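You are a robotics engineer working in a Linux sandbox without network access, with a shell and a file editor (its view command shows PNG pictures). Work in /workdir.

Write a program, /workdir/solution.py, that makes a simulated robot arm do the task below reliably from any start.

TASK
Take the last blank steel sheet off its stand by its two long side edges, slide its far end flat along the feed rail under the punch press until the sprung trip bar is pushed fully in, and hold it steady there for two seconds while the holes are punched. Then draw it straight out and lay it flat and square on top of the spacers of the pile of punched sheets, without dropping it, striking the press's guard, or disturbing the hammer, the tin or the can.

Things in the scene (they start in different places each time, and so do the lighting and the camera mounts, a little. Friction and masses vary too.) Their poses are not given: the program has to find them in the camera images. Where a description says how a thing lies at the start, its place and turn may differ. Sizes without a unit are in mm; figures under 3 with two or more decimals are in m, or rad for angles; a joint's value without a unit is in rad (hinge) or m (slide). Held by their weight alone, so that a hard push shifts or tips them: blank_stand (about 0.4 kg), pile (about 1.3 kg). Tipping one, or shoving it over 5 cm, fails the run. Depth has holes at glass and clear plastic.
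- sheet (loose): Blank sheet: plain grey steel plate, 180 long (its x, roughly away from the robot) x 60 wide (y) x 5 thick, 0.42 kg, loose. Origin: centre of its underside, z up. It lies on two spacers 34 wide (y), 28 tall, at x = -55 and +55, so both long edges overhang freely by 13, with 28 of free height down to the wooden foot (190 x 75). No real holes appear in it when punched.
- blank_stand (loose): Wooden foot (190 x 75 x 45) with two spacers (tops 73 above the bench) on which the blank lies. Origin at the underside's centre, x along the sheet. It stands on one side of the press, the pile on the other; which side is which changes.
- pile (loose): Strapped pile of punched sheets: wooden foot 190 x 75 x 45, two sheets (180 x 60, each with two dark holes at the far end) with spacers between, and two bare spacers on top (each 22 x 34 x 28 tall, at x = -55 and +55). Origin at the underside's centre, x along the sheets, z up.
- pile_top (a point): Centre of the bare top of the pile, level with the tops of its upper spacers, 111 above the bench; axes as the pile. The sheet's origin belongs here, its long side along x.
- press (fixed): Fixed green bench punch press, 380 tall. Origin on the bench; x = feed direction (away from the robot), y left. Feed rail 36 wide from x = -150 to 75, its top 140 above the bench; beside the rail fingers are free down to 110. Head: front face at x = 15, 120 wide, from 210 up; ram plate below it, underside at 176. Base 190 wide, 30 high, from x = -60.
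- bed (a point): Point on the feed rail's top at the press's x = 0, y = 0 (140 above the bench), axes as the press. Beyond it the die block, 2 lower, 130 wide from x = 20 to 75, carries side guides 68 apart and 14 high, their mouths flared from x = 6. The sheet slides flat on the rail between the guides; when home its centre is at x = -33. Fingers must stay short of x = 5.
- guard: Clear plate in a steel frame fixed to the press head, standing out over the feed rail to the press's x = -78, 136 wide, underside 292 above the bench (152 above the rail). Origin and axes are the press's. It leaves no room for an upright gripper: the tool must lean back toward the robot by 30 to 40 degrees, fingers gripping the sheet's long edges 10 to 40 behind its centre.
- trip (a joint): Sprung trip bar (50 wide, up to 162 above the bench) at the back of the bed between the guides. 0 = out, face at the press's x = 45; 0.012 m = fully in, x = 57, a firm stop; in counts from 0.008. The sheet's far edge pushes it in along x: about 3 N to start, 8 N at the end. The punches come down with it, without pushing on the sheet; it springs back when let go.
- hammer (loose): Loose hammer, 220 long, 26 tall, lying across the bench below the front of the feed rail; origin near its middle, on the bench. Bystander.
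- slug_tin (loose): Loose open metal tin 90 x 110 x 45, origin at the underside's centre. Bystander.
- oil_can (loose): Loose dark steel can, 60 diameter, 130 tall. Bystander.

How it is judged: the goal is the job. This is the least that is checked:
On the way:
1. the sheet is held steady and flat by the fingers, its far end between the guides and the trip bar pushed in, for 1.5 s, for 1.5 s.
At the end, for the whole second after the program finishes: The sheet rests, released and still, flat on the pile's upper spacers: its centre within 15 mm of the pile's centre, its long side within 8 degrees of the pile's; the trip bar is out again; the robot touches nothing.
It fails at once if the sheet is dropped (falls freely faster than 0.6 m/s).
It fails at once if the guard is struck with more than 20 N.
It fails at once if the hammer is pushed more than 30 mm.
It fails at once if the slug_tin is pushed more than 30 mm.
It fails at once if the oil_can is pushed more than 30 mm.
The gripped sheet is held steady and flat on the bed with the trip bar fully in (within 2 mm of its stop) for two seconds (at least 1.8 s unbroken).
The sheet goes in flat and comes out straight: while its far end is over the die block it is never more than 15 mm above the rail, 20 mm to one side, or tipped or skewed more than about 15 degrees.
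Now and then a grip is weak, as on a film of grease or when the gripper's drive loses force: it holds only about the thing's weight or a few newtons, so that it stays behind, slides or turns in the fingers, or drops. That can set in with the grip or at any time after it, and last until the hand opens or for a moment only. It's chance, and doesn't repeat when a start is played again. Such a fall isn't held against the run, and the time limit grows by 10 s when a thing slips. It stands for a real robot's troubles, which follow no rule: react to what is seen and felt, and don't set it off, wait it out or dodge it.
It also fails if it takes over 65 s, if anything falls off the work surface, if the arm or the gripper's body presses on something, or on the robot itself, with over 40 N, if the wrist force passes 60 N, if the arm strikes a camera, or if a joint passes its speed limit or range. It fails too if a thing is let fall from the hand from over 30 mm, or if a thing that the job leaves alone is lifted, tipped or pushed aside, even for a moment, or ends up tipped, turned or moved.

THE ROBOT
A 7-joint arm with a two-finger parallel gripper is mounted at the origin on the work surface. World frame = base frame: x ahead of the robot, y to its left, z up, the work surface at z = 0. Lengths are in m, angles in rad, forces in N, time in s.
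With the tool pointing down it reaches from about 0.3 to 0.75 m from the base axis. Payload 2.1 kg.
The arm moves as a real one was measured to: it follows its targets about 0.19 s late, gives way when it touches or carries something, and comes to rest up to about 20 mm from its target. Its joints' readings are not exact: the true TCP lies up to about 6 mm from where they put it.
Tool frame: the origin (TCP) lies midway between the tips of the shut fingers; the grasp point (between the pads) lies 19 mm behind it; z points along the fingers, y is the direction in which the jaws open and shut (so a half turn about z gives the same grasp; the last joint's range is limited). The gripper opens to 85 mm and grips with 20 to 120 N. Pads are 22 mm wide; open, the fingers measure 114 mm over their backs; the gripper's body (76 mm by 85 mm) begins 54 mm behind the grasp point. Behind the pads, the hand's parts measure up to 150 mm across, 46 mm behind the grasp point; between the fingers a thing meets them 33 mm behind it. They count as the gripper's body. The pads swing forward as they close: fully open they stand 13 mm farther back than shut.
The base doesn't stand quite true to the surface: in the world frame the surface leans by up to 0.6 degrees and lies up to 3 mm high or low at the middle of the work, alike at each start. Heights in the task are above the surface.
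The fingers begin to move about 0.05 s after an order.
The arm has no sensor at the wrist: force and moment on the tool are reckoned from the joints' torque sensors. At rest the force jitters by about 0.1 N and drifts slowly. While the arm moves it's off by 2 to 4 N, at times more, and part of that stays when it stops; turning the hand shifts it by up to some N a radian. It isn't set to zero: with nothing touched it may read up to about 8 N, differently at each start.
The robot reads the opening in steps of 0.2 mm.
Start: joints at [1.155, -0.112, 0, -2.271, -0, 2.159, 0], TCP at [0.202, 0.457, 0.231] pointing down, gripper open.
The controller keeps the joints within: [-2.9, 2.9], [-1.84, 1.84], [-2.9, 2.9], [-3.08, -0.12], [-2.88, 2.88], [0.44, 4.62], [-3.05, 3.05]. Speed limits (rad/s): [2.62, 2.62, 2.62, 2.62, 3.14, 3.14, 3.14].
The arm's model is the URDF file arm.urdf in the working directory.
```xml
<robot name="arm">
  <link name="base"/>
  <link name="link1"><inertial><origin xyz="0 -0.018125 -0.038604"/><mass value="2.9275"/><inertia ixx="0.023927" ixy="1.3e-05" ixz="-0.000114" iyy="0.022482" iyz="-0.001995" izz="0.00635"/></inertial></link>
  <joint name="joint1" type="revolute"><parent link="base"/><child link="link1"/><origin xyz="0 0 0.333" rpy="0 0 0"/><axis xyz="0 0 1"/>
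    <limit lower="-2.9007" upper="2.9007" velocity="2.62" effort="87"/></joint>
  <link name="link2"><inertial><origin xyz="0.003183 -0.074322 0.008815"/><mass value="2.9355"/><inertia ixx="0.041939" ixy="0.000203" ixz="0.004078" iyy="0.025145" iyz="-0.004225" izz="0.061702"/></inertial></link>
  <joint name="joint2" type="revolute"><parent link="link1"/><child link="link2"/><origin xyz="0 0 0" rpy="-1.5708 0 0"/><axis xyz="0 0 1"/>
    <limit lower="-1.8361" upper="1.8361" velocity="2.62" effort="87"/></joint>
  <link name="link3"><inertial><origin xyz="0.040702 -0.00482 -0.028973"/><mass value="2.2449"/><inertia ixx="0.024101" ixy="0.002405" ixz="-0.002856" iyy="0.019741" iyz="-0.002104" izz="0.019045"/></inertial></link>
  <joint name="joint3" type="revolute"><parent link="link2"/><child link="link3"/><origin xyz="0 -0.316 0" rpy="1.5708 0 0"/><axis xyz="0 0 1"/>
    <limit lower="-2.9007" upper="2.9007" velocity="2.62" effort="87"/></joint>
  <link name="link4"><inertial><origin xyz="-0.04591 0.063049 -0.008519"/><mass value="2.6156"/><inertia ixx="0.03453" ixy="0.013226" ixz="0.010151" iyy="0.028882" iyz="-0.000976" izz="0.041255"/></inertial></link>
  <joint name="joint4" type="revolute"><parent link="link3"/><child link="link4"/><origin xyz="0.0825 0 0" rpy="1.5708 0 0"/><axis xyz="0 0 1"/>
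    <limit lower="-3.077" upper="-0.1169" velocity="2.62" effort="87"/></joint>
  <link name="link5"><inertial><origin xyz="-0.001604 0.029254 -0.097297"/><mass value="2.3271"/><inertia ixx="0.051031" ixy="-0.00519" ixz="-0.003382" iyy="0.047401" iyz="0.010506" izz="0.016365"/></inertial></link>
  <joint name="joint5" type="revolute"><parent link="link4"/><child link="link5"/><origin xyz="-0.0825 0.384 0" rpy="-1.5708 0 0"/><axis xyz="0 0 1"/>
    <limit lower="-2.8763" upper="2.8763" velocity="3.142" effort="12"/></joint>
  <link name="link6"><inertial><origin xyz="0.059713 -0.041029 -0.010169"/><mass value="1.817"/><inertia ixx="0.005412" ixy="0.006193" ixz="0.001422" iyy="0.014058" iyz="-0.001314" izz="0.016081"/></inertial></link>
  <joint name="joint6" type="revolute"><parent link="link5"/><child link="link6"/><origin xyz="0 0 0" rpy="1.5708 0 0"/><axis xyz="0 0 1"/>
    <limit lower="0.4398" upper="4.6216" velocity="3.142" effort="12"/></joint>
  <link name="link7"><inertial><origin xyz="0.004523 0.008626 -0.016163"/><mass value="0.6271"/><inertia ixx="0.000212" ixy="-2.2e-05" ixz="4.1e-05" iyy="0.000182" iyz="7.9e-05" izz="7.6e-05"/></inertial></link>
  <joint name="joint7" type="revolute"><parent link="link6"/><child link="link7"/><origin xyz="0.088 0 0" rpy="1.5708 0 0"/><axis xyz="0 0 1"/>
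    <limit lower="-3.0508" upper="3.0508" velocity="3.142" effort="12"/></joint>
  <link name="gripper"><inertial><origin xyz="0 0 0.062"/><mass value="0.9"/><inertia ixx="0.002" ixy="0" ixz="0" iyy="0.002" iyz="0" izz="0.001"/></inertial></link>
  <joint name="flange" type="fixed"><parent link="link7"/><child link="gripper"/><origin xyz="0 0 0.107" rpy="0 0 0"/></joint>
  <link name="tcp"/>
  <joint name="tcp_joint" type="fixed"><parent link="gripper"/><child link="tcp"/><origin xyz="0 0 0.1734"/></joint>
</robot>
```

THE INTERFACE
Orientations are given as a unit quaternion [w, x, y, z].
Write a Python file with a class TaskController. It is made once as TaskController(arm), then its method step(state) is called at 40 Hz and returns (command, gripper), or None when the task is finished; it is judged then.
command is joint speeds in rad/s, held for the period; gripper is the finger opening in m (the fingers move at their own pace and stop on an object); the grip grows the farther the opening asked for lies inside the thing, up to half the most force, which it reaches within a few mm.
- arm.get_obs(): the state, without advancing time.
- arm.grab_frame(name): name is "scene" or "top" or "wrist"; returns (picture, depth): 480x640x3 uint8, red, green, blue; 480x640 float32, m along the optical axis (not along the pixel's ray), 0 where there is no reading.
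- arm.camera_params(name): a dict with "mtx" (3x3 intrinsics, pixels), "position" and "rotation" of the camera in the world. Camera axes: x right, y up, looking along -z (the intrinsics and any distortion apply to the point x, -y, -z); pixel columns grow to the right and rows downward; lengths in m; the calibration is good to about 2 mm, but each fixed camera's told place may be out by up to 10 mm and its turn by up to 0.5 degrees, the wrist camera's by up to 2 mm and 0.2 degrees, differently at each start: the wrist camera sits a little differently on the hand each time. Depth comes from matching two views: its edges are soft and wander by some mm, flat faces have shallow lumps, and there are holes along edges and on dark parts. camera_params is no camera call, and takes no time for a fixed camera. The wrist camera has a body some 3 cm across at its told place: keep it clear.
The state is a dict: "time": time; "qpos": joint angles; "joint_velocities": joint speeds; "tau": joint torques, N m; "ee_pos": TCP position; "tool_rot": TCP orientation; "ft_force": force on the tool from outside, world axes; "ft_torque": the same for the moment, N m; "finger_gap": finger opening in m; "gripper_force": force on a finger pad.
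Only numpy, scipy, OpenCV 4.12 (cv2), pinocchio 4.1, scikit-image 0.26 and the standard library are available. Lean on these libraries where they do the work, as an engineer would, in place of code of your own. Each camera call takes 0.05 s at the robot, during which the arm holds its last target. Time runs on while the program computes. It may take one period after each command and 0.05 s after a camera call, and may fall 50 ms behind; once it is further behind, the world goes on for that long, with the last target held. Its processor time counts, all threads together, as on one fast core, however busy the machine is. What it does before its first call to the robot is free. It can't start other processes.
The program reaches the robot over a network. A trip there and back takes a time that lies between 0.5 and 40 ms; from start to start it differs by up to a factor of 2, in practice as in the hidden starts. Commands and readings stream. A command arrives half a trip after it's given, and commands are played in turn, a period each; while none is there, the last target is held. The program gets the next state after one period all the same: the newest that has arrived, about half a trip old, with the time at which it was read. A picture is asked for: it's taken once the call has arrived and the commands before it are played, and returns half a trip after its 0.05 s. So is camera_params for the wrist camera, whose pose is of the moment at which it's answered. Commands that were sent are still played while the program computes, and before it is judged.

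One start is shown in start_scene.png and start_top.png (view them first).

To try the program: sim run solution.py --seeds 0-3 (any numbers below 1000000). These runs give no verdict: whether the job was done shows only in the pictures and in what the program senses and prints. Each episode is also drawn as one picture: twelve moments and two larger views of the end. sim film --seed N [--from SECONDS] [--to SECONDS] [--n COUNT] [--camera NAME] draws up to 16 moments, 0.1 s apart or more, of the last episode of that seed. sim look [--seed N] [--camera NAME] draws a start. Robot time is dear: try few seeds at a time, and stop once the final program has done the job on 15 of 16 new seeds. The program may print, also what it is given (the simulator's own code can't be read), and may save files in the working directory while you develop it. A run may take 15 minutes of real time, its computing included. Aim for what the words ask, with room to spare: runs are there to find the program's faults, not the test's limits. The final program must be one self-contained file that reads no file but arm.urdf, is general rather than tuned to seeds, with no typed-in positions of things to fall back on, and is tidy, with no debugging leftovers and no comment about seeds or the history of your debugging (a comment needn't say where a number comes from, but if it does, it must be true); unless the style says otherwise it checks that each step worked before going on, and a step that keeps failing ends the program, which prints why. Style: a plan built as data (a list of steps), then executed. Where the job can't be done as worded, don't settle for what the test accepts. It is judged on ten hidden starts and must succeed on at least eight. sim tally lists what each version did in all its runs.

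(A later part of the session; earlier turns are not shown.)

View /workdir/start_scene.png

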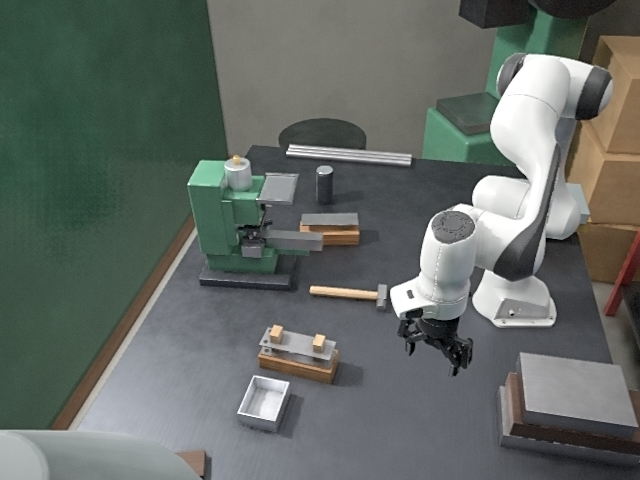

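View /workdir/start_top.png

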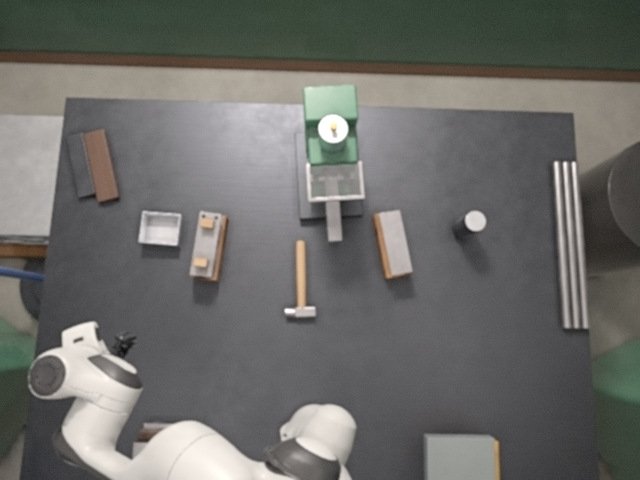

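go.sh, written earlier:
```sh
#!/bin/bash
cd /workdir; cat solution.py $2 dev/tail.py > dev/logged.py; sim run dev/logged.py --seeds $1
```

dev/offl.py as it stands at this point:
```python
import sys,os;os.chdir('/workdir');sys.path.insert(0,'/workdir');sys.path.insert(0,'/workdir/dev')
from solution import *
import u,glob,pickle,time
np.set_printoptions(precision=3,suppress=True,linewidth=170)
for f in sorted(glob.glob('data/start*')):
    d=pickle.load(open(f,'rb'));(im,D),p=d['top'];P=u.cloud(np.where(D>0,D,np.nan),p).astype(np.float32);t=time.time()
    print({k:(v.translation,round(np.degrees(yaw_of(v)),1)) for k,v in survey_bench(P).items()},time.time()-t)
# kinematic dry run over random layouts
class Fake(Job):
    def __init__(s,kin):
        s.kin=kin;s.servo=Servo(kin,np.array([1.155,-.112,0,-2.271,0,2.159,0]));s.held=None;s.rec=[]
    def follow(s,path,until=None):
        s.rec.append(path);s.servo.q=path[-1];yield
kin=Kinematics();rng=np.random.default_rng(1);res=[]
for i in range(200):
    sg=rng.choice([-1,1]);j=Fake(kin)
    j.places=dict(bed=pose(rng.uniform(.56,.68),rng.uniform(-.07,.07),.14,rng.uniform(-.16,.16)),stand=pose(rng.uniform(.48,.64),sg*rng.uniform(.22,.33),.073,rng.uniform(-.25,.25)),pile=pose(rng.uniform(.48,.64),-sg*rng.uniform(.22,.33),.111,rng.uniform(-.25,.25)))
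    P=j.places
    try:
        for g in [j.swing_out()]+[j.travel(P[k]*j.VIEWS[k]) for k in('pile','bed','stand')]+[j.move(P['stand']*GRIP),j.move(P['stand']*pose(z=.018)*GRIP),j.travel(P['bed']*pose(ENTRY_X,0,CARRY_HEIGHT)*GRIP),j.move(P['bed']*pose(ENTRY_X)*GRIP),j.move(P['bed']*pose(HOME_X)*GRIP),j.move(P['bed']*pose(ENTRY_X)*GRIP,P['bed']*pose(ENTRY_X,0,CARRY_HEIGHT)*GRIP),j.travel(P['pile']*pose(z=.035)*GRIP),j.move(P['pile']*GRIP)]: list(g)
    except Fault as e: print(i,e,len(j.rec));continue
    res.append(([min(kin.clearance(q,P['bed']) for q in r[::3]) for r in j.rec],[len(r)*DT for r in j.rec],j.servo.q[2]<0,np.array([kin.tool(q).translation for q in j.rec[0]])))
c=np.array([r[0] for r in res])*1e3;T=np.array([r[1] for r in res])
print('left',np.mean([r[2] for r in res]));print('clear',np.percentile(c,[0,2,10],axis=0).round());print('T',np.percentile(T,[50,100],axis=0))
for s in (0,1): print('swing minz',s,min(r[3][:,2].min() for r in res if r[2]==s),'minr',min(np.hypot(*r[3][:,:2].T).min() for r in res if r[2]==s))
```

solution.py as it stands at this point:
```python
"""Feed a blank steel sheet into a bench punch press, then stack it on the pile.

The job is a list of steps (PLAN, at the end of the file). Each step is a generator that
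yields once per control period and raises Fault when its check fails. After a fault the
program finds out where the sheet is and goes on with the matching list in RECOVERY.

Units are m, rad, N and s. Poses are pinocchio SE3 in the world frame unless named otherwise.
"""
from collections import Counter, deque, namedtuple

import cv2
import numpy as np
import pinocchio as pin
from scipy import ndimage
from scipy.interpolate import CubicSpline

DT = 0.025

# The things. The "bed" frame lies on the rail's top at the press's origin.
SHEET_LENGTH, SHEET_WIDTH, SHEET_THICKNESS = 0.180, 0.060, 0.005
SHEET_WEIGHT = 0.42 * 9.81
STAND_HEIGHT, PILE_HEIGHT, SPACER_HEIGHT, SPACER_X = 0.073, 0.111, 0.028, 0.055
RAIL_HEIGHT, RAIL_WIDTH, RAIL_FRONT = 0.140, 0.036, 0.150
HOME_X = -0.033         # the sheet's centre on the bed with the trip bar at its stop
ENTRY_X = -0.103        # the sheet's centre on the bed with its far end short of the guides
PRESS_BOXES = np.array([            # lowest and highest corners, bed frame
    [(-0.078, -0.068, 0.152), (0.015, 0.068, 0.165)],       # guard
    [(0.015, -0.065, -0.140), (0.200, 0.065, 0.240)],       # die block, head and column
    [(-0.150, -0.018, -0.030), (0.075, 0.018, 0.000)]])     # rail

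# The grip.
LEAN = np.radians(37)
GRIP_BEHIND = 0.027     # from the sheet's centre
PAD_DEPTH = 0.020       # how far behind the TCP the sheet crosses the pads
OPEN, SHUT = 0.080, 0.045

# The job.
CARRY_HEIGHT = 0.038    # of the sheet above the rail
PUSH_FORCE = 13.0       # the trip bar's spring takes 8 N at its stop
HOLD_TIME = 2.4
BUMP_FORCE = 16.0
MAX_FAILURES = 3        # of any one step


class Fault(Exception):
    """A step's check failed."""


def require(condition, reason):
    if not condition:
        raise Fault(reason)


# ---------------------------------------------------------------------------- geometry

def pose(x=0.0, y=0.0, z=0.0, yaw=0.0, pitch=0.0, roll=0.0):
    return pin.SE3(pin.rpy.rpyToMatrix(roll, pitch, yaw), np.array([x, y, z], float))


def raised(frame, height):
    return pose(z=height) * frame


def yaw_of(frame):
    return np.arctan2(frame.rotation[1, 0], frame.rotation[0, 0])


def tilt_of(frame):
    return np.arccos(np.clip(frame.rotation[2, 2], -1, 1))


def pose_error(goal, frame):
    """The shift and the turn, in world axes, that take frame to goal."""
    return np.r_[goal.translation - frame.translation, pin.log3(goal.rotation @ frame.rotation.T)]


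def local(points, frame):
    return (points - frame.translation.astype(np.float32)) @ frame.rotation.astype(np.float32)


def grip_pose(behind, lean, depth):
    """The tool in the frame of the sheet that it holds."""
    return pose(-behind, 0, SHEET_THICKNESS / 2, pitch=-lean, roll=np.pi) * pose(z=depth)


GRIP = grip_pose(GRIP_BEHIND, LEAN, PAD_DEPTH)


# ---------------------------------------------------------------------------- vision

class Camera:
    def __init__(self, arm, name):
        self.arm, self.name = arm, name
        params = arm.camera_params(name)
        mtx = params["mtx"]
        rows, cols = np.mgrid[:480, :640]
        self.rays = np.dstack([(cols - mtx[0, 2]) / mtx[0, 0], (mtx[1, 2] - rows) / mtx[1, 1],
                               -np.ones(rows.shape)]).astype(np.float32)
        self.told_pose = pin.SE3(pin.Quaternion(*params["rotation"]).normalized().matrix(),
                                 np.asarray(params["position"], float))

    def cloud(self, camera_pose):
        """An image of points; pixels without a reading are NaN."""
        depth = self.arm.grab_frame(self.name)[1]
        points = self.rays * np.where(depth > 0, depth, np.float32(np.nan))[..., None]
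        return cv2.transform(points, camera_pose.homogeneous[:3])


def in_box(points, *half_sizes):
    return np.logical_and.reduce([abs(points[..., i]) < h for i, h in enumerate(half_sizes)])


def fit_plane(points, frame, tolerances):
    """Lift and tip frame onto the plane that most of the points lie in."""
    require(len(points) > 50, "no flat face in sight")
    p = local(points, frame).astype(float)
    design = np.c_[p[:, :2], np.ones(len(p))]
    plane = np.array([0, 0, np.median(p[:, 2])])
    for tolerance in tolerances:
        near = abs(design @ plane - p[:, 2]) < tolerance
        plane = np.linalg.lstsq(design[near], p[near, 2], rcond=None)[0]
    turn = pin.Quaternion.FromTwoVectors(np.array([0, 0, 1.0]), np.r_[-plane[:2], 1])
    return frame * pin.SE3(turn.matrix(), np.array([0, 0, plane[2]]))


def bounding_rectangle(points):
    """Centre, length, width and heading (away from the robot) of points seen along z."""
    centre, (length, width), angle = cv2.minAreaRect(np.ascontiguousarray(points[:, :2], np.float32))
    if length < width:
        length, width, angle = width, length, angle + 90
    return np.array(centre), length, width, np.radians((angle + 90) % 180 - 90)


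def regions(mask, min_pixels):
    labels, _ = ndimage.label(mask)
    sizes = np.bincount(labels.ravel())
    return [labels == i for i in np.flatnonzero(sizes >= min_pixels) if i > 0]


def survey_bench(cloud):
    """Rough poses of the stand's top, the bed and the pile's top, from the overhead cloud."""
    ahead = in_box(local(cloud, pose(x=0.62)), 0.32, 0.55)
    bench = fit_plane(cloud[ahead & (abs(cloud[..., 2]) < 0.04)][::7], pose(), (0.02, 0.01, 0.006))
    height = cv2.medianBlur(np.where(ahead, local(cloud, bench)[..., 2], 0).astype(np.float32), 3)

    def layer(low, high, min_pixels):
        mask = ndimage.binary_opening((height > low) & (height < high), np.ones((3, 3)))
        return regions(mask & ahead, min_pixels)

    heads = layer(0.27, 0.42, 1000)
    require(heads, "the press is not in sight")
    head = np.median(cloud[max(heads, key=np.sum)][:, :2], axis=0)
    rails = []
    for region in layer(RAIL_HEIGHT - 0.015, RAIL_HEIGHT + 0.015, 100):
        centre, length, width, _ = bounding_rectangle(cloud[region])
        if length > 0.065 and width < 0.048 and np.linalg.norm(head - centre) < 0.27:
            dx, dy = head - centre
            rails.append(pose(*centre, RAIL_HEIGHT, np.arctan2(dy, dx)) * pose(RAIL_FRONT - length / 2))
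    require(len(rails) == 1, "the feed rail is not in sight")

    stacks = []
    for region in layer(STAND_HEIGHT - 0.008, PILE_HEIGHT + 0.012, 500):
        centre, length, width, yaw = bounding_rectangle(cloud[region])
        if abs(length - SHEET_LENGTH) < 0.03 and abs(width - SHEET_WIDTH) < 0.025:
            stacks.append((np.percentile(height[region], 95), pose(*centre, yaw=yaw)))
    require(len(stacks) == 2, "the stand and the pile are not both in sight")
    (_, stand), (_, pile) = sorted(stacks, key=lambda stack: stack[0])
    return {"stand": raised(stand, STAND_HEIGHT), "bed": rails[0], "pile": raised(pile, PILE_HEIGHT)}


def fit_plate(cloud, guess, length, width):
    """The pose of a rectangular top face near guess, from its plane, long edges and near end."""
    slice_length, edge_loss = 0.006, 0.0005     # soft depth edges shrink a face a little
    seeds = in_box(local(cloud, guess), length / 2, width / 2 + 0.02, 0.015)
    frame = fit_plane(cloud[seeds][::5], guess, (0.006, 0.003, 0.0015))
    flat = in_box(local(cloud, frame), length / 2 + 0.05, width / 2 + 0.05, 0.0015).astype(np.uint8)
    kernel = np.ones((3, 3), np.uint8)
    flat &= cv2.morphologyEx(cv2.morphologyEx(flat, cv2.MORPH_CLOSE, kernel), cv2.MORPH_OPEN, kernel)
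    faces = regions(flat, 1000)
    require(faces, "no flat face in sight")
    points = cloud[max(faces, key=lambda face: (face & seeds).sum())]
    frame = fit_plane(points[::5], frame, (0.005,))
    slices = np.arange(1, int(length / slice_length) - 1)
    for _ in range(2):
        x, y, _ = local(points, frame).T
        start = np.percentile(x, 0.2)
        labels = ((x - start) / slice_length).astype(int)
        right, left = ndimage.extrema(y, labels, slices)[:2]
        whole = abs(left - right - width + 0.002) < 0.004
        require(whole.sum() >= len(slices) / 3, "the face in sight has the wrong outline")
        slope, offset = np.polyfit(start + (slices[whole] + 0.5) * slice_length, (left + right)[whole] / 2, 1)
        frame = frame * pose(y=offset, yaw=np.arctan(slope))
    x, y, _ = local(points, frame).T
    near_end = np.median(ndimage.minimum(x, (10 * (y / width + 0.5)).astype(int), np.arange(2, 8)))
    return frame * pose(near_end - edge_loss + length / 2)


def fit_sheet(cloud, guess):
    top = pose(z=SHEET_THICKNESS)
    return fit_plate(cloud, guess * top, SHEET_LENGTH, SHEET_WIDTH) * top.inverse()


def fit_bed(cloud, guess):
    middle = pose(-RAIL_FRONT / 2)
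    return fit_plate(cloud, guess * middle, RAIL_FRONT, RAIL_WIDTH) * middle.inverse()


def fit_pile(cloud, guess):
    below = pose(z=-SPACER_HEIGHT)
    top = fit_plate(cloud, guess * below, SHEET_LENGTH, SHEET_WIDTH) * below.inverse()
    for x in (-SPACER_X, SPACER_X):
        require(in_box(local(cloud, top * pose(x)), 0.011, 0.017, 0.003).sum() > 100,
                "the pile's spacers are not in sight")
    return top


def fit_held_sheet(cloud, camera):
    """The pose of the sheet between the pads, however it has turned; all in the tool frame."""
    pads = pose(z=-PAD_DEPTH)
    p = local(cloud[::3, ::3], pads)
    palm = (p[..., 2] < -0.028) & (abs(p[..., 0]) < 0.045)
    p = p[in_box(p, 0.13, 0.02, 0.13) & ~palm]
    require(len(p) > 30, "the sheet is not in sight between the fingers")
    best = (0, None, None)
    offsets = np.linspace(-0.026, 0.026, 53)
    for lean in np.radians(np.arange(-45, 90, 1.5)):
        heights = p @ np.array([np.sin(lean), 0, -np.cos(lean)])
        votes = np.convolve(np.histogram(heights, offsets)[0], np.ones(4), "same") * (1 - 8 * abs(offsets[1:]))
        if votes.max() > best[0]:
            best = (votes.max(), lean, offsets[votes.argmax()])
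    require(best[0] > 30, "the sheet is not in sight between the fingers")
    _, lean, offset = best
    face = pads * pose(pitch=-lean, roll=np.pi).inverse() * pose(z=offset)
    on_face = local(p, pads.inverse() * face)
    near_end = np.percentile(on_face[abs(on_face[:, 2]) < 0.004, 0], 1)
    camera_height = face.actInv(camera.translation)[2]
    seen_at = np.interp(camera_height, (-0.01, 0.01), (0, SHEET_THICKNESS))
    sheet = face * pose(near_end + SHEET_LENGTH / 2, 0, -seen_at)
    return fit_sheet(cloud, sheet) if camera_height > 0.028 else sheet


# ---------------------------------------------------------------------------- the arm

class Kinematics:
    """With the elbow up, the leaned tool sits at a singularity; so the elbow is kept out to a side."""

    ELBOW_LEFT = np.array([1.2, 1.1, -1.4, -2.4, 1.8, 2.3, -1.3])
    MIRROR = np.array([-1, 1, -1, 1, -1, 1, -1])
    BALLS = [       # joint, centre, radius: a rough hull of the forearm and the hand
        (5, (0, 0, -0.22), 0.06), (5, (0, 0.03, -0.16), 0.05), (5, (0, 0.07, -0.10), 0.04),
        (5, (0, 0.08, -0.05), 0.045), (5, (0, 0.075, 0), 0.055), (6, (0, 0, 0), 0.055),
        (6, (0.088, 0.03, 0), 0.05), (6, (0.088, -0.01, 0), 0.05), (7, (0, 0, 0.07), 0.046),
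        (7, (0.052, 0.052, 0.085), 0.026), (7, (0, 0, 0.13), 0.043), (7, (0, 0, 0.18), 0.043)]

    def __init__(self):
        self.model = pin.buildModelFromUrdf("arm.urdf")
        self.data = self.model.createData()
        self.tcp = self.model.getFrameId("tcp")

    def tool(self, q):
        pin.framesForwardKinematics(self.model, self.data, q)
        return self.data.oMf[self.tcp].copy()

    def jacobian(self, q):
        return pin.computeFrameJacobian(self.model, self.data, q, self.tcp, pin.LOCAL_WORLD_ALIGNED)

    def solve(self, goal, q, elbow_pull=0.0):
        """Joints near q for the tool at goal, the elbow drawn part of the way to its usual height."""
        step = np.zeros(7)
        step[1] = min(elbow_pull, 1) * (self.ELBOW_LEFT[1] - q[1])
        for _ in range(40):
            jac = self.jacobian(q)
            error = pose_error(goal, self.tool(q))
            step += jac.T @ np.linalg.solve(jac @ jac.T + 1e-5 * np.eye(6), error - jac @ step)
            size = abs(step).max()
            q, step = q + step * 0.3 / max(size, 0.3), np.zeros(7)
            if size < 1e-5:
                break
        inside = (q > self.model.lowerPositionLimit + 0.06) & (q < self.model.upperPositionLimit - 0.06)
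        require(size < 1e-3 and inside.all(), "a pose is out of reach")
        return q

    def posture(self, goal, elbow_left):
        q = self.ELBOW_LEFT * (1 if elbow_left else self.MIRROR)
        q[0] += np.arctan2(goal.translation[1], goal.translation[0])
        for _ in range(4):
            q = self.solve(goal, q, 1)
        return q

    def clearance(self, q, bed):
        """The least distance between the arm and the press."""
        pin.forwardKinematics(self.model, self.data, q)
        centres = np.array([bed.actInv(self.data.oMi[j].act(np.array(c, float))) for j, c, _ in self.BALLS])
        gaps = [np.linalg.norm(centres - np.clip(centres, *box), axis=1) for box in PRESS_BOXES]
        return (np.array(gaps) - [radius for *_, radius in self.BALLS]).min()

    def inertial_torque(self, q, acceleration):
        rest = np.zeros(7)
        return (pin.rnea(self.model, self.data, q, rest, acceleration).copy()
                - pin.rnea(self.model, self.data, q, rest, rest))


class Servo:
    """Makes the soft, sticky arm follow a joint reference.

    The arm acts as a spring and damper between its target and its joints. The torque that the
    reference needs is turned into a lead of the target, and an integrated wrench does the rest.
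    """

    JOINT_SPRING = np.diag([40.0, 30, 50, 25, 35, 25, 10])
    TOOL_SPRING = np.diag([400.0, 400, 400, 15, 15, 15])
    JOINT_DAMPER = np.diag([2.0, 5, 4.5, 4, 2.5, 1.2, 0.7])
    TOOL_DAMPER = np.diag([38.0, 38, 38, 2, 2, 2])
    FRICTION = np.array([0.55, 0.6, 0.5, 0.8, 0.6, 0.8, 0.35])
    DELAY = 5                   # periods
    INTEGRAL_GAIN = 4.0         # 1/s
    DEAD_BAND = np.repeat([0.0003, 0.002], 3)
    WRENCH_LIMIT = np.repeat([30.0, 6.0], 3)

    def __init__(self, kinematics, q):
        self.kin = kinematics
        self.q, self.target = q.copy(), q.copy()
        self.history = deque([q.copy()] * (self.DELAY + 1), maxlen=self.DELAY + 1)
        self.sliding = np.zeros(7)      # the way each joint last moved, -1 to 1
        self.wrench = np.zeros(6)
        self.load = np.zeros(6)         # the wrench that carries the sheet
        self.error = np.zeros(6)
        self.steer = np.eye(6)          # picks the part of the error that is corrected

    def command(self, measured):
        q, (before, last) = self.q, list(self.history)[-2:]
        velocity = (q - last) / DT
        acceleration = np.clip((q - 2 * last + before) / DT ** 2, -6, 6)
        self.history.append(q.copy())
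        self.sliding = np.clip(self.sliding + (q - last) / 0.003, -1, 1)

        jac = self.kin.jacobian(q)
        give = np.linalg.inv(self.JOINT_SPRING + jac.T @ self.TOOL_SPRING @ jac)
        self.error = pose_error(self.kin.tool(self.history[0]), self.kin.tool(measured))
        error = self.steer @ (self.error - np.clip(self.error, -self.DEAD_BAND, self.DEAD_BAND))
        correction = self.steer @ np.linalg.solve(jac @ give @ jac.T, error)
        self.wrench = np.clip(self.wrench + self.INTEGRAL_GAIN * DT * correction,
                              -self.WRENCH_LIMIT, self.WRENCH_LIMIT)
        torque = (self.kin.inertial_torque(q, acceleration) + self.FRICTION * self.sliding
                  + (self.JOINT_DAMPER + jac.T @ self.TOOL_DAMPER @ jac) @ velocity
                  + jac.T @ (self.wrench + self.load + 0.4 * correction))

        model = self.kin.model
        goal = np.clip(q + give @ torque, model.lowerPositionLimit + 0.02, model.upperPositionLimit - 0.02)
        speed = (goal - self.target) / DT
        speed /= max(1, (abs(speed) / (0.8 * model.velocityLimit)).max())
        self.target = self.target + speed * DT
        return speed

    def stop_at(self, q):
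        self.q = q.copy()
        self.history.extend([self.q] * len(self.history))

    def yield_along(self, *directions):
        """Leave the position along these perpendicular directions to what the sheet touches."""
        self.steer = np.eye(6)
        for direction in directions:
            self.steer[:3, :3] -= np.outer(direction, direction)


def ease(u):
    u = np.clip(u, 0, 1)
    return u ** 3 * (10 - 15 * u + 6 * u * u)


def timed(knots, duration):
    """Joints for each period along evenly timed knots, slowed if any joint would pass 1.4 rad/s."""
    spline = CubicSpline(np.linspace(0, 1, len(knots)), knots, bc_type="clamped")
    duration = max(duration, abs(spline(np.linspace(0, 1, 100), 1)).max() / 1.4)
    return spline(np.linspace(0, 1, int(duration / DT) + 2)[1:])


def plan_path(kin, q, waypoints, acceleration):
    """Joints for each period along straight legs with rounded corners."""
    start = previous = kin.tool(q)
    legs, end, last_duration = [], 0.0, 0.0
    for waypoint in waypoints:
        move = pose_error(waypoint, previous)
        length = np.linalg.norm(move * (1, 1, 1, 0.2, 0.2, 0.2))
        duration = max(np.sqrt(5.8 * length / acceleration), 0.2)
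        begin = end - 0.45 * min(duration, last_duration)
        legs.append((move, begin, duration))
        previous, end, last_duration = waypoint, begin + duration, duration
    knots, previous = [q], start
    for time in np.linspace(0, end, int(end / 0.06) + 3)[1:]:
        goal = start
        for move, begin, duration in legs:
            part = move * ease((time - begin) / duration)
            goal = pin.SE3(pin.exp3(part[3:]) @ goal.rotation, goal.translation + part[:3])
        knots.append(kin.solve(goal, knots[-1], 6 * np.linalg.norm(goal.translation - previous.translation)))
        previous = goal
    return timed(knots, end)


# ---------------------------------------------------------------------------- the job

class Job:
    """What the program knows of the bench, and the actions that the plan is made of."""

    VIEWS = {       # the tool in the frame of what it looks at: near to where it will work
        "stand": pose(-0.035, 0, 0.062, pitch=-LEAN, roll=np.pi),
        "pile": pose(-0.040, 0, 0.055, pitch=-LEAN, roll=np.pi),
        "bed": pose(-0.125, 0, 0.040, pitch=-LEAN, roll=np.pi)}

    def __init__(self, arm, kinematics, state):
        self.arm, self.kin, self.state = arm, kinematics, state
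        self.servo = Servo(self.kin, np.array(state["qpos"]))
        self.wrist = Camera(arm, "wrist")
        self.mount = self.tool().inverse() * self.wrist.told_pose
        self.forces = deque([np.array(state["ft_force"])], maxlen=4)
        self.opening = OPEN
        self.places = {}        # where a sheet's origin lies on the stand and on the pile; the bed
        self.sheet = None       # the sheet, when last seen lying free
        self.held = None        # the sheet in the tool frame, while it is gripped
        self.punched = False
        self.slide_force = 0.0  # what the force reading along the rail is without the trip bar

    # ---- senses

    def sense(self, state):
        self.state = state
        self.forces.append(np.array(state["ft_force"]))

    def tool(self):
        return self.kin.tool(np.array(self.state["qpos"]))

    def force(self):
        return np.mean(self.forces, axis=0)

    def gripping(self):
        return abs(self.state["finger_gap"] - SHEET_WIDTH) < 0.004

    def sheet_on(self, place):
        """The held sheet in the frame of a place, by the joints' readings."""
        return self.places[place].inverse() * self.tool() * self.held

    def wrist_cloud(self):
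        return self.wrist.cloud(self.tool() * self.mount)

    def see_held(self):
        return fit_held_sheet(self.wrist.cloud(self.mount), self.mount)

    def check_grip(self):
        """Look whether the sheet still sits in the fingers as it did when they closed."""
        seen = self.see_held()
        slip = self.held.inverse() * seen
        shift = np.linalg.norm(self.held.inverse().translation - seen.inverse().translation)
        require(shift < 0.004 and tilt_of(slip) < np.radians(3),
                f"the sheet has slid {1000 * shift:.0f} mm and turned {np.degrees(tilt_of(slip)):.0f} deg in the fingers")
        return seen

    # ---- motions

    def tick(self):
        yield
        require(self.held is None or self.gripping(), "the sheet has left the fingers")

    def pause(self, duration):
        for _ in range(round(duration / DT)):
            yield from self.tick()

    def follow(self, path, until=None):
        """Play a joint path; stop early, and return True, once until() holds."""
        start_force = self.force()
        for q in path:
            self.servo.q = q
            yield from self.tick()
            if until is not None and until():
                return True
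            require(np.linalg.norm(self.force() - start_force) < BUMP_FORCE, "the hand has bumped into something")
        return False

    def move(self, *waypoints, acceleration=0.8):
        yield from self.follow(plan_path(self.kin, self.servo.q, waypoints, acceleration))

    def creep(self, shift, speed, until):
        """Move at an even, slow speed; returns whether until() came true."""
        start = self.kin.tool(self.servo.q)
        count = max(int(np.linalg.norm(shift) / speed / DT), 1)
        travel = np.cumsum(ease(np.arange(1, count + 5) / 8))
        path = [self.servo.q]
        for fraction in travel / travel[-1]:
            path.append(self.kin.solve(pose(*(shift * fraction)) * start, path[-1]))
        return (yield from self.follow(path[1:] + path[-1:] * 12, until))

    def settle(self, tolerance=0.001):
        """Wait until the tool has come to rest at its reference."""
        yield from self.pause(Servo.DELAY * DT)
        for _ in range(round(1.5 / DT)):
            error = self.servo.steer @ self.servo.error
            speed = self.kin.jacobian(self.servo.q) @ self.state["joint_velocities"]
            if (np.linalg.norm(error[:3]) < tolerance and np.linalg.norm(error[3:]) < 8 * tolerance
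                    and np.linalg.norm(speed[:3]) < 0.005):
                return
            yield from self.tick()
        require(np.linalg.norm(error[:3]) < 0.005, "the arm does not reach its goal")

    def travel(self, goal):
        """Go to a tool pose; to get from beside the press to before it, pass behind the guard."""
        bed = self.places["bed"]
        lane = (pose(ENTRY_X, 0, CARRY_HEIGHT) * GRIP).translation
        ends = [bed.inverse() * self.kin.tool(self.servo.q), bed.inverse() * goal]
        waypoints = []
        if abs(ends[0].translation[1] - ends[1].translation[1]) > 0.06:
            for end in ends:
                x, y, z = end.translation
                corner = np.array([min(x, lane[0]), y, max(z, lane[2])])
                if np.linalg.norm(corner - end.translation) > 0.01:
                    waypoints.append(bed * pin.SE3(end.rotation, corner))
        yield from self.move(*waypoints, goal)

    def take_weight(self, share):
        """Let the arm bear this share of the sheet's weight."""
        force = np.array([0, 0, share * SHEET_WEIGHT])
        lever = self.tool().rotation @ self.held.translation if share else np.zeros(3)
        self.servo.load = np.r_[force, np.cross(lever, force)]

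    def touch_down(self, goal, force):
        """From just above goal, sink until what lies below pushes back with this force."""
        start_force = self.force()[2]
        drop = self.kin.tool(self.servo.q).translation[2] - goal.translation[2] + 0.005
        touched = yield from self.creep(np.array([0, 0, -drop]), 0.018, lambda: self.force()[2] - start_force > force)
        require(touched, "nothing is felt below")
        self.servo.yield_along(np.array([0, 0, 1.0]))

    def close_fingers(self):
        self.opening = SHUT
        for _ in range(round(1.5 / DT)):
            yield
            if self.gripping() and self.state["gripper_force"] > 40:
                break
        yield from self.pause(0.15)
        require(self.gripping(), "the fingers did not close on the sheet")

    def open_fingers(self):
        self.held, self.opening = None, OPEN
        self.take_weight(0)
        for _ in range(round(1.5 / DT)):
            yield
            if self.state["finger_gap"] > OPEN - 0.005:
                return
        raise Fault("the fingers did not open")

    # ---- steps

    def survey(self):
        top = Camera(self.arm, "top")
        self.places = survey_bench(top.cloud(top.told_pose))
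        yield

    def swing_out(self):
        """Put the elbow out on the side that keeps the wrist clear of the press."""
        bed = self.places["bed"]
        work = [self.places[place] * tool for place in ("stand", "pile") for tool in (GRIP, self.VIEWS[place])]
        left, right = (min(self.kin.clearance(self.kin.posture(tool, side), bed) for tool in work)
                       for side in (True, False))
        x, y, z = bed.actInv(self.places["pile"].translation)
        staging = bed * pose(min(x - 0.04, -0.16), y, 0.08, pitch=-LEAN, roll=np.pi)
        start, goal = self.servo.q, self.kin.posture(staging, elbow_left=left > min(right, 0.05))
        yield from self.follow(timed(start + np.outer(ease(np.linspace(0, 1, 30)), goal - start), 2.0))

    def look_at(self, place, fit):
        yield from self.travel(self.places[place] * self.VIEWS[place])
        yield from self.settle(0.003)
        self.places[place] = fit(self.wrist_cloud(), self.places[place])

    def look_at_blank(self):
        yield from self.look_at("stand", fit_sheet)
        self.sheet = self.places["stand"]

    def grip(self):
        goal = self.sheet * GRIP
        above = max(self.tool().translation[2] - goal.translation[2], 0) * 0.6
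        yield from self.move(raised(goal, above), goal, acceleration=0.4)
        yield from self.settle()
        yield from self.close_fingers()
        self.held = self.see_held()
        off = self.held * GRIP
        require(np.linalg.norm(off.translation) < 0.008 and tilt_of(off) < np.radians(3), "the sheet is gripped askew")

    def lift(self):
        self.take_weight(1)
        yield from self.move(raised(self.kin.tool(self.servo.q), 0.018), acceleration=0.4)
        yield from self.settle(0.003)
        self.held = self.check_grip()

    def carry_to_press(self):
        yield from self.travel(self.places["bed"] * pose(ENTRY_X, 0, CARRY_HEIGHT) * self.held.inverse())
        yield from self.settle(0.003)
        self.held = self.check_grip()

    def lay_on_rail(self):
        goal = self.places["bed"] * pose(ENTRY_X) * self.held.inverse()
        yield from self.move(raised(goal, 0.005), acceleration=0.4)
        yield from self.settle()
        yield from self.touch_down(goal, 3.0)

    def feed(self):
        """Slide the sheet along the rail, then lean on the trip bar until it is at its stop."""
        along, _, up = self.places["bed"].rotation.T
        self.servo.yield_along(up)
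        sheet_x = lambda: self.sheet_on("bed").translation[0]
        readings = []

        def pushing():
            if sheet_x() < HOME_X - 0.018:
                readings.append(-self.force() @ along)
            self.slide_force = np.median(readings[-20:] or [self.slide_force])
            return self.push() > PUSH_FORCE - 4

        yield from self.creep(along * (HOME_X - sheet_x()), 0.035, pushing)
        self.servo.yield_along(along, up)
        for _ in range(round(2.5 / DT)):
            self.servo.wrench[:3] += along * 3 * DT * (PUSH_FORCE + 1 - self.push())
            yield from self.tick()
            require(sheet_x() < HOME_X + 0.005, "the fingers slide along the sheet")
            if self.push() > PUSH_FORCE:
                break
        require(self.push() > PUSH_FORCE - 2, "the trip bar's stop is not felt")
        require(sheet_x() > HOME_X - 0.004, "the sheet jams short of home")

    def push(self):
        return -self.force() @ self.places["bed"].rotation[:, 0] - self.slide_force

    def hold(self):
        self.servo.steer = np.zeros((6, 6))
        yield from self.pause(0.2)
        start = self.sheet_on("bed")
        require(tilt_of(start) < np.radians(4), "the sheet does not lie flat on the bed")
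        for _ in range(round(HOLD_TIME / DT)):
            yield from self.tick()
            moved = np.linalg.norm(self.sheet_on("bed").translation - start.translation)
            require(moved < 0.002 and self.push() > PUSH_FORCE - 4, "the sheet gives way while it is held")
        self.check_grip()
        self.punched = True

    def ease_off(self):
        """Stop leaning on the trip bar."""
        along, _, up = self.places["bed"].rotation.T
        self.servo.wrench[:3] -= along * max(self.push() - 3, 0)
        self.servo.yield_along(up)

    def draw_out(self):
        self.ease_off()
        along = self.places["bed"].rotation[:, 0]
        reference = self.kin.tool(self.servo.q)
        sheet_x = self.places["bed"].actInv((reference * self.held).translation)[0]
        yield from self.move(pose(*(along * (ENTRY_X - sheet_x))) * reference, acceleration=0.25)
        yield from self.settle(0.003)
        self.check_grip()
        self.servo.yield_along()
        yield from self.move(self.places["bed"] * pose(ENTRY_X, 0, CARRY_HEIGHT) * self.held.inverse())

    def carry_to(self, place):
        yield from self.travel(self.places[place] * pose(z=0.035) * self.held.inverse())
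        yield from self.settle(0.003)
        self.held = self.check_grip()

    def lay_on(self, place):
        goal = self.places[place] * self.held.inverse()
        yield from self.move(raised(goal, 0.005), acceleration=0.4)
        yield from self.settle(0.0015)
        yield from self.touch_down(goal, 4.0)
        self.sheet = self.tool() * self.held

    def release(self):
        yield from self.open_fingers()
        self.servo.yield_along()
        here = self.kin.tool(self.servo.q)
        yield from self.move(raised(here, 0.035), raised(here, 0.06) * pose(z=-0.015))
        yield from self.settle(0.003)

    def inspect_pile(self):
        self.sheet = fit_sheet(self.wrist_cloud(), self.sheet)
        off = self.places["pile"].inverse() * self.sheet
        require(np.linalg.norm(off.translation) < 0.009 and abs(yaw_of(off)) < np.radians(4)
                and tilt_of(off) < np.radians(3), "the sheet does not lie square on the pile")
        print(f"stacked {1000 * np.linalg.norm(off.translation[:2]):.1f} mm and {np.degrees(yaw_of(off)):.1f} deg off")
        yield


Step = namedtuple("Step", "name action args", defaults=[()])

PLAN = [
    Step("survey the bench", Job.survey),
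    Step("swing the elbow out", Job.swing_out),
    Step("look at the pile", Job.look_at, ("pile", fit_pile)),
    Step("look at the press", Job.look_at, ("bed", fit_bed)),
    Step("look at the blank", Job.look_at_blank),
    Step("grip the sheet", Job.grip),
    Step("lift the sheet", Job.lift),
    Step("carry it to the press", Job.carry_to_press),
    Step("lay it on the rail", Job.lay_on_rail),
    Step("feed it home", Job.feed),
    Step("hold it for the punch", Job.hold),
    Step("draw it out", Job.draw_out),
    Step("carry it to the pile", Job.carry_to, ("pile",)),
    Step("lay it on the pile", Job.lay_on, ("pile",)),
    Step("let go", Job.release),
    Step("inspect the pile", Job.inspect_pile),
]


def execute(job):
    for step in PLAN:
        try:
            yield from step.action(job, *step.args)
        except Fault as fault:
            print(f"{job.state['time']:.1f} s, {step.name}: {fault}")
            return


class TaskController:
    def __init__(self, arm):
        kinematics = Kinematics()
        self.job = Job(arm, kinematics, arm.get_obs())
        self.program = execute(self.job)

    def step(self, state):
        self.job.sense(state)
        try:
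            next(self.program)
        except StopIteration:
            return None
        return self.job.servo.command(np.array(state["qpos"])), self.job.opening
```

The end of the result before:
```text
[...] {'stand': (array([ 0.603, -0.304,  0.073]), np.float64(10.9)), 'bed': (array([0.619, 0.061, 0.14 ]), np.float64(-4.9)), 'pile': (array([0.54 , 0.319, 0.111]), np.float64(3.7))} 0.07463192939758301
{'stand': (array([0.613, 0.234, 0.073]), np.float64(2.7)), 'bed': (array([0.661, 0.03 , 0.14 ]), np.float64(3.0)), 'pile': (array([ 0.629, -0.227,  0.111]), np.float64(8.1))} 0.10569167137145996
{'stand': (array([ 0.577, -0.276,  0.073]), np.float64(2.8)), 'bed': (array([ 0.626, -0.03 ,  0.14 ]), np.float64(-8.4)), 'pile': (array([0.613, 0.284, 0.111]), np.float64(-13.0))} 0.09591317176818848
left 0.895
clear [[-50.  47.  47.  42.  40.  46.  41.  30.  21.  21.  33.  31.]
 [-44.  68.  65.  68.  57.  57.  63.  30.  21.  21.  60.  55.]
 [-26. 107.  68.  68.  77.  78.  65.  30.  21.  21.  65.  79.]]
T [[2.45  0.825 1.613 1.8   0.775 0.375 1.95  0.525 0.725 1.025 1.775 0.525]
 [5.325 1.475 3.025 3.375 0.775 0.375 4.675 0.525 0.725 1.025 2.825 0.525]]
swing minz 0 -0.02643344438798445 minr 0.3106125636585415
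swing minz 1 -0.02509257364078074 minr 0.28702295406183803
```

```bash
cd /workdir; python3 - <<'E'
s=open('solution.py').read()
a=s.index('def timed');b=s.index('def plan_path')
s=s[:a]+'''def timed(knots, duration):
    """Joints for each period along evenly timed knots, slowed where a joint would pass 1.5 rad/s."""
    gaps = np.maximum(duration / (len(knots) - 1), abs(np.diff(knots, axis=0)).max(axis=1) / 1.5)
    times = np.r_[0, np.cumsum(ndimage.gaussian_filter1d(ndimage.maximum_filter1d(gaps, 3), 2))]
    return CubicSpline(times, knots, bc_type="clamped")(np.linspace(0, times[-1], int(times[-1] / DT) + 2)[1:])


'''+s[b:]
s=s.replace('''        yield from self.follow(timed(start + np.outer(ease(np.linspace(0, 1, 30)), goal - start), 2.0))''','''        # The shoulder bends last, when the elbow has turned aside: so the hand stays high.
        begin, end = np.array([(0, 0.4, 0, 0, 0.1, 0, 0.1), (0.8, 1, 0.7, 1, 1, 1, 1)])
        progress = ease((np.linspace(0, 1, 40)[:, None] - begin) / (end - begin))
        yield from self.follow(timed(start + progress * (goal - start), 2.0))''')
s=s.replace("pose(min(x - 0.04, -0.16), y, 0.08,","pose(min(x - 0.04, -0.16), y, 0.10,")
open('solution.py','w').write(s)
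E
python3 dev/offl.py | tail -8
```

```text
left 0.895
clear [[-39.  47.  47.  42.  40.  46.  41.  30.  21.  21.  33.  31.]
 [-26.  68.  65.  68.  57.  57.  63.  30.  21.  21.  60.  55.]
 [-13. 107.  68.  68.  77.  78.  65.  30.  21.  21.  65.  79.]]
T [[2.475 0.875 1.575 1.775 0.775 0.375 1.925 0.525 0.725 1.025 1.775 0.525]
 [3.7   1.275 2.175 2.425 0.775 0.375 2.675 0.525 0.725 1.025 2.225 0.525]]
swing minz 0 0.07358283896497825 minr 0.3778511189136076
swing minz 1 0.08860041319398915 minr 0.3486779382406382
```

```bash
cd /workdir; cat > dev/sw.py <<'E'
import sys,os;os.chdir('/workdir');sys.path.insert(0,'/workdir')
from solution import *
from scipy.optimize import differential_evolution
np.set_printoptions(precision=2,suppress=True,linewidth=170)
kin=Kinematics();q0=np.array([1.155,-.112,0,-2.271,0,2.159,0])
beds=[pose(.56,.07,.14,-.16),pose(.56,.07,.14,.16)]
for side in (True,False):
  for st in [(.42,.28,.26),(.40,.32,.28),(.44,.30,.30)]:
    g=kin.posture(pose(*st,pitch=-LEAN,roll=np.pi),side)
    for b2,e3,e1,b5 in [(0,1,1,0),(.4,.7,.8,.1),(.4,.7,.7,.3),(.5,.6,.6,.4),(.3,.6,.6,.3)]:
        begin,end=np.array([(0,b2,0,0,b5,0,b5),(e1,1,e3,1,1,1,1)])
        Q=timed(q0+ease((np.linspace(0,1,40)[:,None]-begin)/(end-begin))*(g-q0),1.5);P=np.array([kin.tool(q).translation for q in Q])
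        print(side,st,(b2,e3,e1,b5),'T %.1f'%(len(Q)*DT),P.min(0),P.max(0),'%.3f'%min(kin.clearance(q,b) for q in Q[::2] for b in beds),g)
E
python3 dev/sw.py
```

```text
True (0.42, 0.28, 0.26) (0, 1, 1, 0) T 1.8 [ 0.19  0.24 -0.01] [0.42 0.46 0.26] 0.115 [ 2.62  1.14 -1.85 -2.61  1.12  2.45 -0.  ]
True (0.42, 0.28, 0.26) (0.4, 0.7, 0.8, 0.1) T 2.3 [0.2  0.28 0.12] [0.42 0.46 0.26] 0.083 [ 2.62  1.14 -1.85 -2.61  1.12  2.45 -0.  ]
True (0.42, 0.28, 0.26) (0.4, 0.7, 0.7, 0.3) T 2.3 [0.2  0.28 0.11] [0.42 0.46 0.26] 0.127 [ 2.62  1.14 -1.85 -2.61  1.12  2.45 -0.  ]
True (0.42, 0.28, 0.26) (0.5, 0.6, 0.6, 0.4) T 2.6 [0.2  0.28 0.1 ] [0.42 0.46 0.26] 0.121 [ 2.62  1.14 -1.85 -2.61  1.12  2.45 -0.  ]
True (0.42, 0.28, 0.26) (0.3, 0.6, 0.6, 0.3) T 2.4 [0.2  0.28 0.12] [0.42 0.46 0.26] 0.140 [ 2.62  1.14 -1.85 -2.61  1.12  2.45 -0.  ]
True (0.4, 0.32, 0.28) (0, 1, 1, 0) T 1.8 [ 0.19  0.26 -0.  ] [0.4  0.46 0.28] 0.144 [ 2.67  1.16 -1.88 -2.55  1.    2.39  0.14]
True (0.4, 0.32, 0.28) (0.4, 0.7, 0.8, 0.1) T 2.4 [0.2  0.32 0.13] [0.4  0.46 0.28] 0.092 [ 2.67  1.16 -1.88 -2.55  1.    2.39  0.14]
True (0.4, 0.32, 0.28) (0.4, 0.7, 0.7, 0.3) T 2.4 [0.2  0.32 0.12] [0.4  0.46 0.28] 0.155 [ 2.67  1.16 -1.88 -2.55  1.    2.39  0.14]
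True (0.4, 0.32, 0.28) (0.5, 0.6, 0.6, 0.4) T 2.6 [0.2  0.32 0.11] [0.4  0.46 0.28] 0.148 [ 2.67  1.16 -1.88 -2.55  1.    2.39  0.14]
True (0.4, 0.32, 0.28) (0.3, 0.6, 0.6, 0.3) T 2.4 [0.2  0.31 0.13] [0.4  0.46 0.28] 0.168 [ 2.67  1.16 -1.88 -2.55  1.    2.39  0.14]
True (0.44, 0.3, 0.3) (0, 1, 1, 0) T 1.8 [0.2  0.25 0.01] [0.44 0.46 0.3 ] 0.105 [ 2.54  1.15 -1.9  -2.49  1.05  2.36  0.02]
True (0.44, 0.3, 0.3) (0.4, 0.7, 0.8, 0.1) T 2.4 [0.2  0.3  0.15] [0.44 0.46 0.3 ] 0.030 [ 2.54  1.15 -1.9  -2.49  1.05  2.36  0.02]
True (0.44, 0.3, 0.3) (0.4, 0.7, 0.7, 0.3) T 2.4 [0.2  0.29 0.14] [0.44 0.46 0.3 ] 0.094 [ 2.54  1.15 -1.9  -2.49  1.05  2.36  0.02]
True (0.44, 0.3, 0.3) (0.5, 0.6, 0.6, 0.4) T 2.6 [0.2  0.29 0.12] [0.44 0.46 0.3 ] 0.085 [ 2.54  1.15 -1.9  -2.49  1.05  2.36  0.02]
True (0.44, 0.3, 0.3) (0.3, 0.6, 0.6, 0.3) T 2.4 [0.2  0.28 0.14] [0.44 0.46 0.3 ] 0.105 [ 2.54  1.15 -1.9  -2.49  1.05  2.36  0.02]
False (0.42, 0.28, 0.26) (0, 1, 1, 0) T 2.0 [0.2  0.26 0.03] [0.42 0.46 0.26] 0.147 [-1.09  1.04  2.04 -2.58 -1.57  1.76  1.68]
False (0.42, 0.28, 0.26) (0.4, 0.7, 0.8, 0.1) T 2.5 [0.16 0.25 0.16] [0.42 0.46 0.26] 0.147 [-1.09  1.04  2.04 -2.58 -1.57  1.76  1.68]
False (0.42, 0.28, 0.26) (0.4, 0.7, 0.7, 0.3) T 2.7 [0.2  0.21 0.13] [0.42 0.46 0.26] 0.147 [-1.09  1.04  2.04 -2.58 -1.57  1.76  1.68]
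False (0.42, 0.28, 0.26) (0.5, 0.6, 0.6, 0.4) T 3.0 [0.2  0.19 0.11] [0.42 0.46 0.26] 0.147 [-1.09  1.04  2.04 -2.58 -1.57  1.76  1.68]
False (0.42, 0.28, 0.26) (0.3, 0.6, 0.6, 0.3) T 2.9 [0.2  0.24 0.13] [0.42 0.46 0.26] 0.147 [-1.09  1.04  2.04 -2.58 -1.57  1.76  1.68]
False (0.4, 0.32, 0.28) (0, 1, 1, 0) T 1.9 [0.2  0.29 0.04] [0.4  0.46 0.28] 0.193 [-0.93  1.03  2.05 -2.5  -1.53  1.67  1.74]
False (0.4, 0.32, 0.28) (0.4, 0.7, 0.8, 0.1) T 2.5 [0.14 0.3  0.17] [0.4  0.46 0.28] 0.193 [-0.93  1.03  2.05 -2.5  -1.53  1.67  1.74]
False (0.4, 0.32, 0.28) (0.4, 0.7, 0.7, 0.3) T 2.6 [0.2  0.26 0.14] [0.4  0.46 0.28] 0.193 [-0.93  1.03  2.05 -2.5  -1.53  1.67  1.74]
False (0.4, 0.32, 0.28) (0.5, 0.6, 0.6, 0.4) T 3.0 [0.18 0.24 0.12] [0.4  0.46 0.28] 0.193 [-0.93  1.03  2.05 -2.5  -1.53  1.67  1.74]
False (0.4, 0.32, 0.28) (0.3, 0.6, 0.6, 0.3) T 2.8 [0.19 0.29 0.14] [0.4  0.46 0.28] 0.193 [-0.93  1.03  2.05 -2.5  -1.53  1.67  1.74]
False (0.44, 0.3, 0.3) (0, 1, 1, 0) T 2.0 [0.2  0.3  0.05] [0.44 0.46 0.3 ] 0.160 [-1.    1.03  2.06 -2.45 -1.53  1.71  1.62]
False (0.44, 0.3, 0.3) (0.4, 0.7, 0.8, 0.1) T 2.5 [0.15 0.29 0.17] [0.44 0.46 0.3 ] 0.160 [-1.    1.03  2.06 -2.45 -1.53  1.71  1.62]
False (0.44, 0.3, 0.3) (0.4, 0.7, 0.7, 0.3) T 2.6 [0.2  0.27 0.15] [0.44 0.46 0.3 ] 0.160 [-1.    1.03  2.06 -2.45 -1.53  1.71  1.62]
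False (0.44, 0.3, 0.3) (0.5, 0.6, 0.6, 0.4) T 2.9 [0.2  0.25 0.13] [0.44 0.46 0.3 ] 0.160 [-1.    1.03  2.06 -2.45 -1.53  1.71  1.62]
False (0.44, 0.3, 0.3) (0.3, 0.6, 0.6, 0.3) T 2.8 [0.2  0.29 0.14] [0.44 0.46 0.3 ] 0.160 [-1.    1.03  2.06 -2.45 -1.53  1.71  1.62]
```

```bash
cd /workdir; python3 - <<'E'
s=open('solution.py').read()
a=s.index('        x, y, z = bed.actInv(self.places["pile"].translation)');b=s.index('    def look_at(self')
s=s[:a]+'''        side = np.sign(bed.actInv(self.tool().translation)[1])
        staging = bed * pose(-0.14, 0.22 * side, 0.09, pitch=-LEAN, roll=np.pi)
        goal = self.kin.posture(staging, elbow_left=left > min(right, 0.05))
        yield from self.follow(plan_swing(self.kin, self.servo.q, goal))

'''+s[b:]
s=s.replace('''

# ---------------------------------------------------------------------------- the job
''','''

def plan_swing(kin, start, goal):
    """Joints for each period from one posture to another, the TCP kept on a straight line."""
    first, last = kin.tool(start).translation, kin.tool(goal).translation
    knots = []
    for fraction in ease(np.linspace(0, 1, 30)):
        q = start + fraction * (goal - start)
        for _ in range(6):
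            q += np.linalg.pinv(kin.jacobian(q)[:3]) @ (first + fraction * (last - first) - kin.tool(q).translation)
        knots.append(q)
    return timed(knots, 1.6)


# ---------------------------------------------------------------------------- the job
''')
open('solution.py','w').write(s)
s=open('dev/offl.py').read()
s=s.replace("s.held=None;","s.held=None;s.state=dict(qpos=s.servo.q);")
s+='''print('qrange',np.min(QQ,0),np.max(QQ,0))\n'''
s=s.replace("    res.append(","    QQ+=list(np.vstack(j.rec));res.append(").replace("res=[]","res=[];QQ=[]")
open('dev/offl.py','w').write(s)
E
python3 dev/offl.py | tail -n +5
```

```text
left 0.895
clear [[19. 47. 47. 42. 40. 46. 41. 30. 21. 21. 33. 31.]
 [28. 61. 65. 68. 57. 57. 63. 30. 21. 21. 60. 55.]
 [45. 67. 68. 68. 77. 78. 65. 30. 21. 21. 65. 79.]]
T [[2.8   1.863 1.575 1.775 0.775 0.375 1.925 0.525 0.725 1.025 1.775 0.525]
 [3.25  2.925 2.175 2.475 0.775 0.375 2.7   0.525 0.725 1.025 2.225 0.525]]
swing minz 0 0.2299999996693502 minr 0.416343781044508
swing minz 1 0.229024688099603 minr 0.43300974952011917
qrange [-2.512 -0.429 -2.429 -2.95  -2.131  1.663 -2.148] [ 2.918  1.353  2.383 -1.975  2.214  2.819  1.976]
```

```bash
cd /workdir; sed -i 's/pose(-0.14, 0.22 \* side, 0.09,/pose(-0.15, 0.17 * side, 0.07,/' solution.py; python3 dev/offl.py | tail -n +5; dev/go.sh 2
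```

```text
left 0.895
clear [[-32.  47.  47.  42.  40.  46.  41.  30.  21.  21.  33.  31.]
 [-26.  67.  65.  68.  57.  57.  63.  30.  21.  21.  60.  55.]
 [ -1.  73.  68.  68.  77.  78.  65.  30.  21.  21.  65.  79.]]
T [[2.95  1.75  1.562 1.775 0.775 0.375 1.925 0.525 0.725 1.025 1.775 0.525]
 [3.55  2.775 2.175 2.45  0.775 0.375 2.7   0.525 0.725 1.025 2.225 0.525]]
swing minz 0 0.20999999978943176 minr 0.3956855158827998
swing minz 1 0.20999999905627698 minr 0.41252205921768925
qrange [-2.517 -0.464 -2.498 -2.992 -2.13   1.64  -2.147] [ 2.963  1.329  2.528 -1.975  2.214  2.817  1.978]
seed 2: ran (23.4 s, 0.05 s of it while the program computed)
  peaks (forces smoothed over 0.04 s; joint_speed as a share of its limit): {'wrist_N': 25.49, 'joint_speed': 0.57}
  printed:
    tag 0.2871
    22.1 s, hold it for the punch: the sheet gives way while it is held
    0.1 survey the bench | 0.1 swing the elbow out | 3.0 look at the pile | 5.8 look at the press | 8.4 look at the blank | 11.4 grip the sheet | 13.2 lift the sheet | 14.2 carry it to the press | 16.3 lay it on the rail | 19.1 feed it home | 21.9 hold it for the punch
seed 2 drawn, picture: /workdir/pics/film_7_2.png
1 run
```

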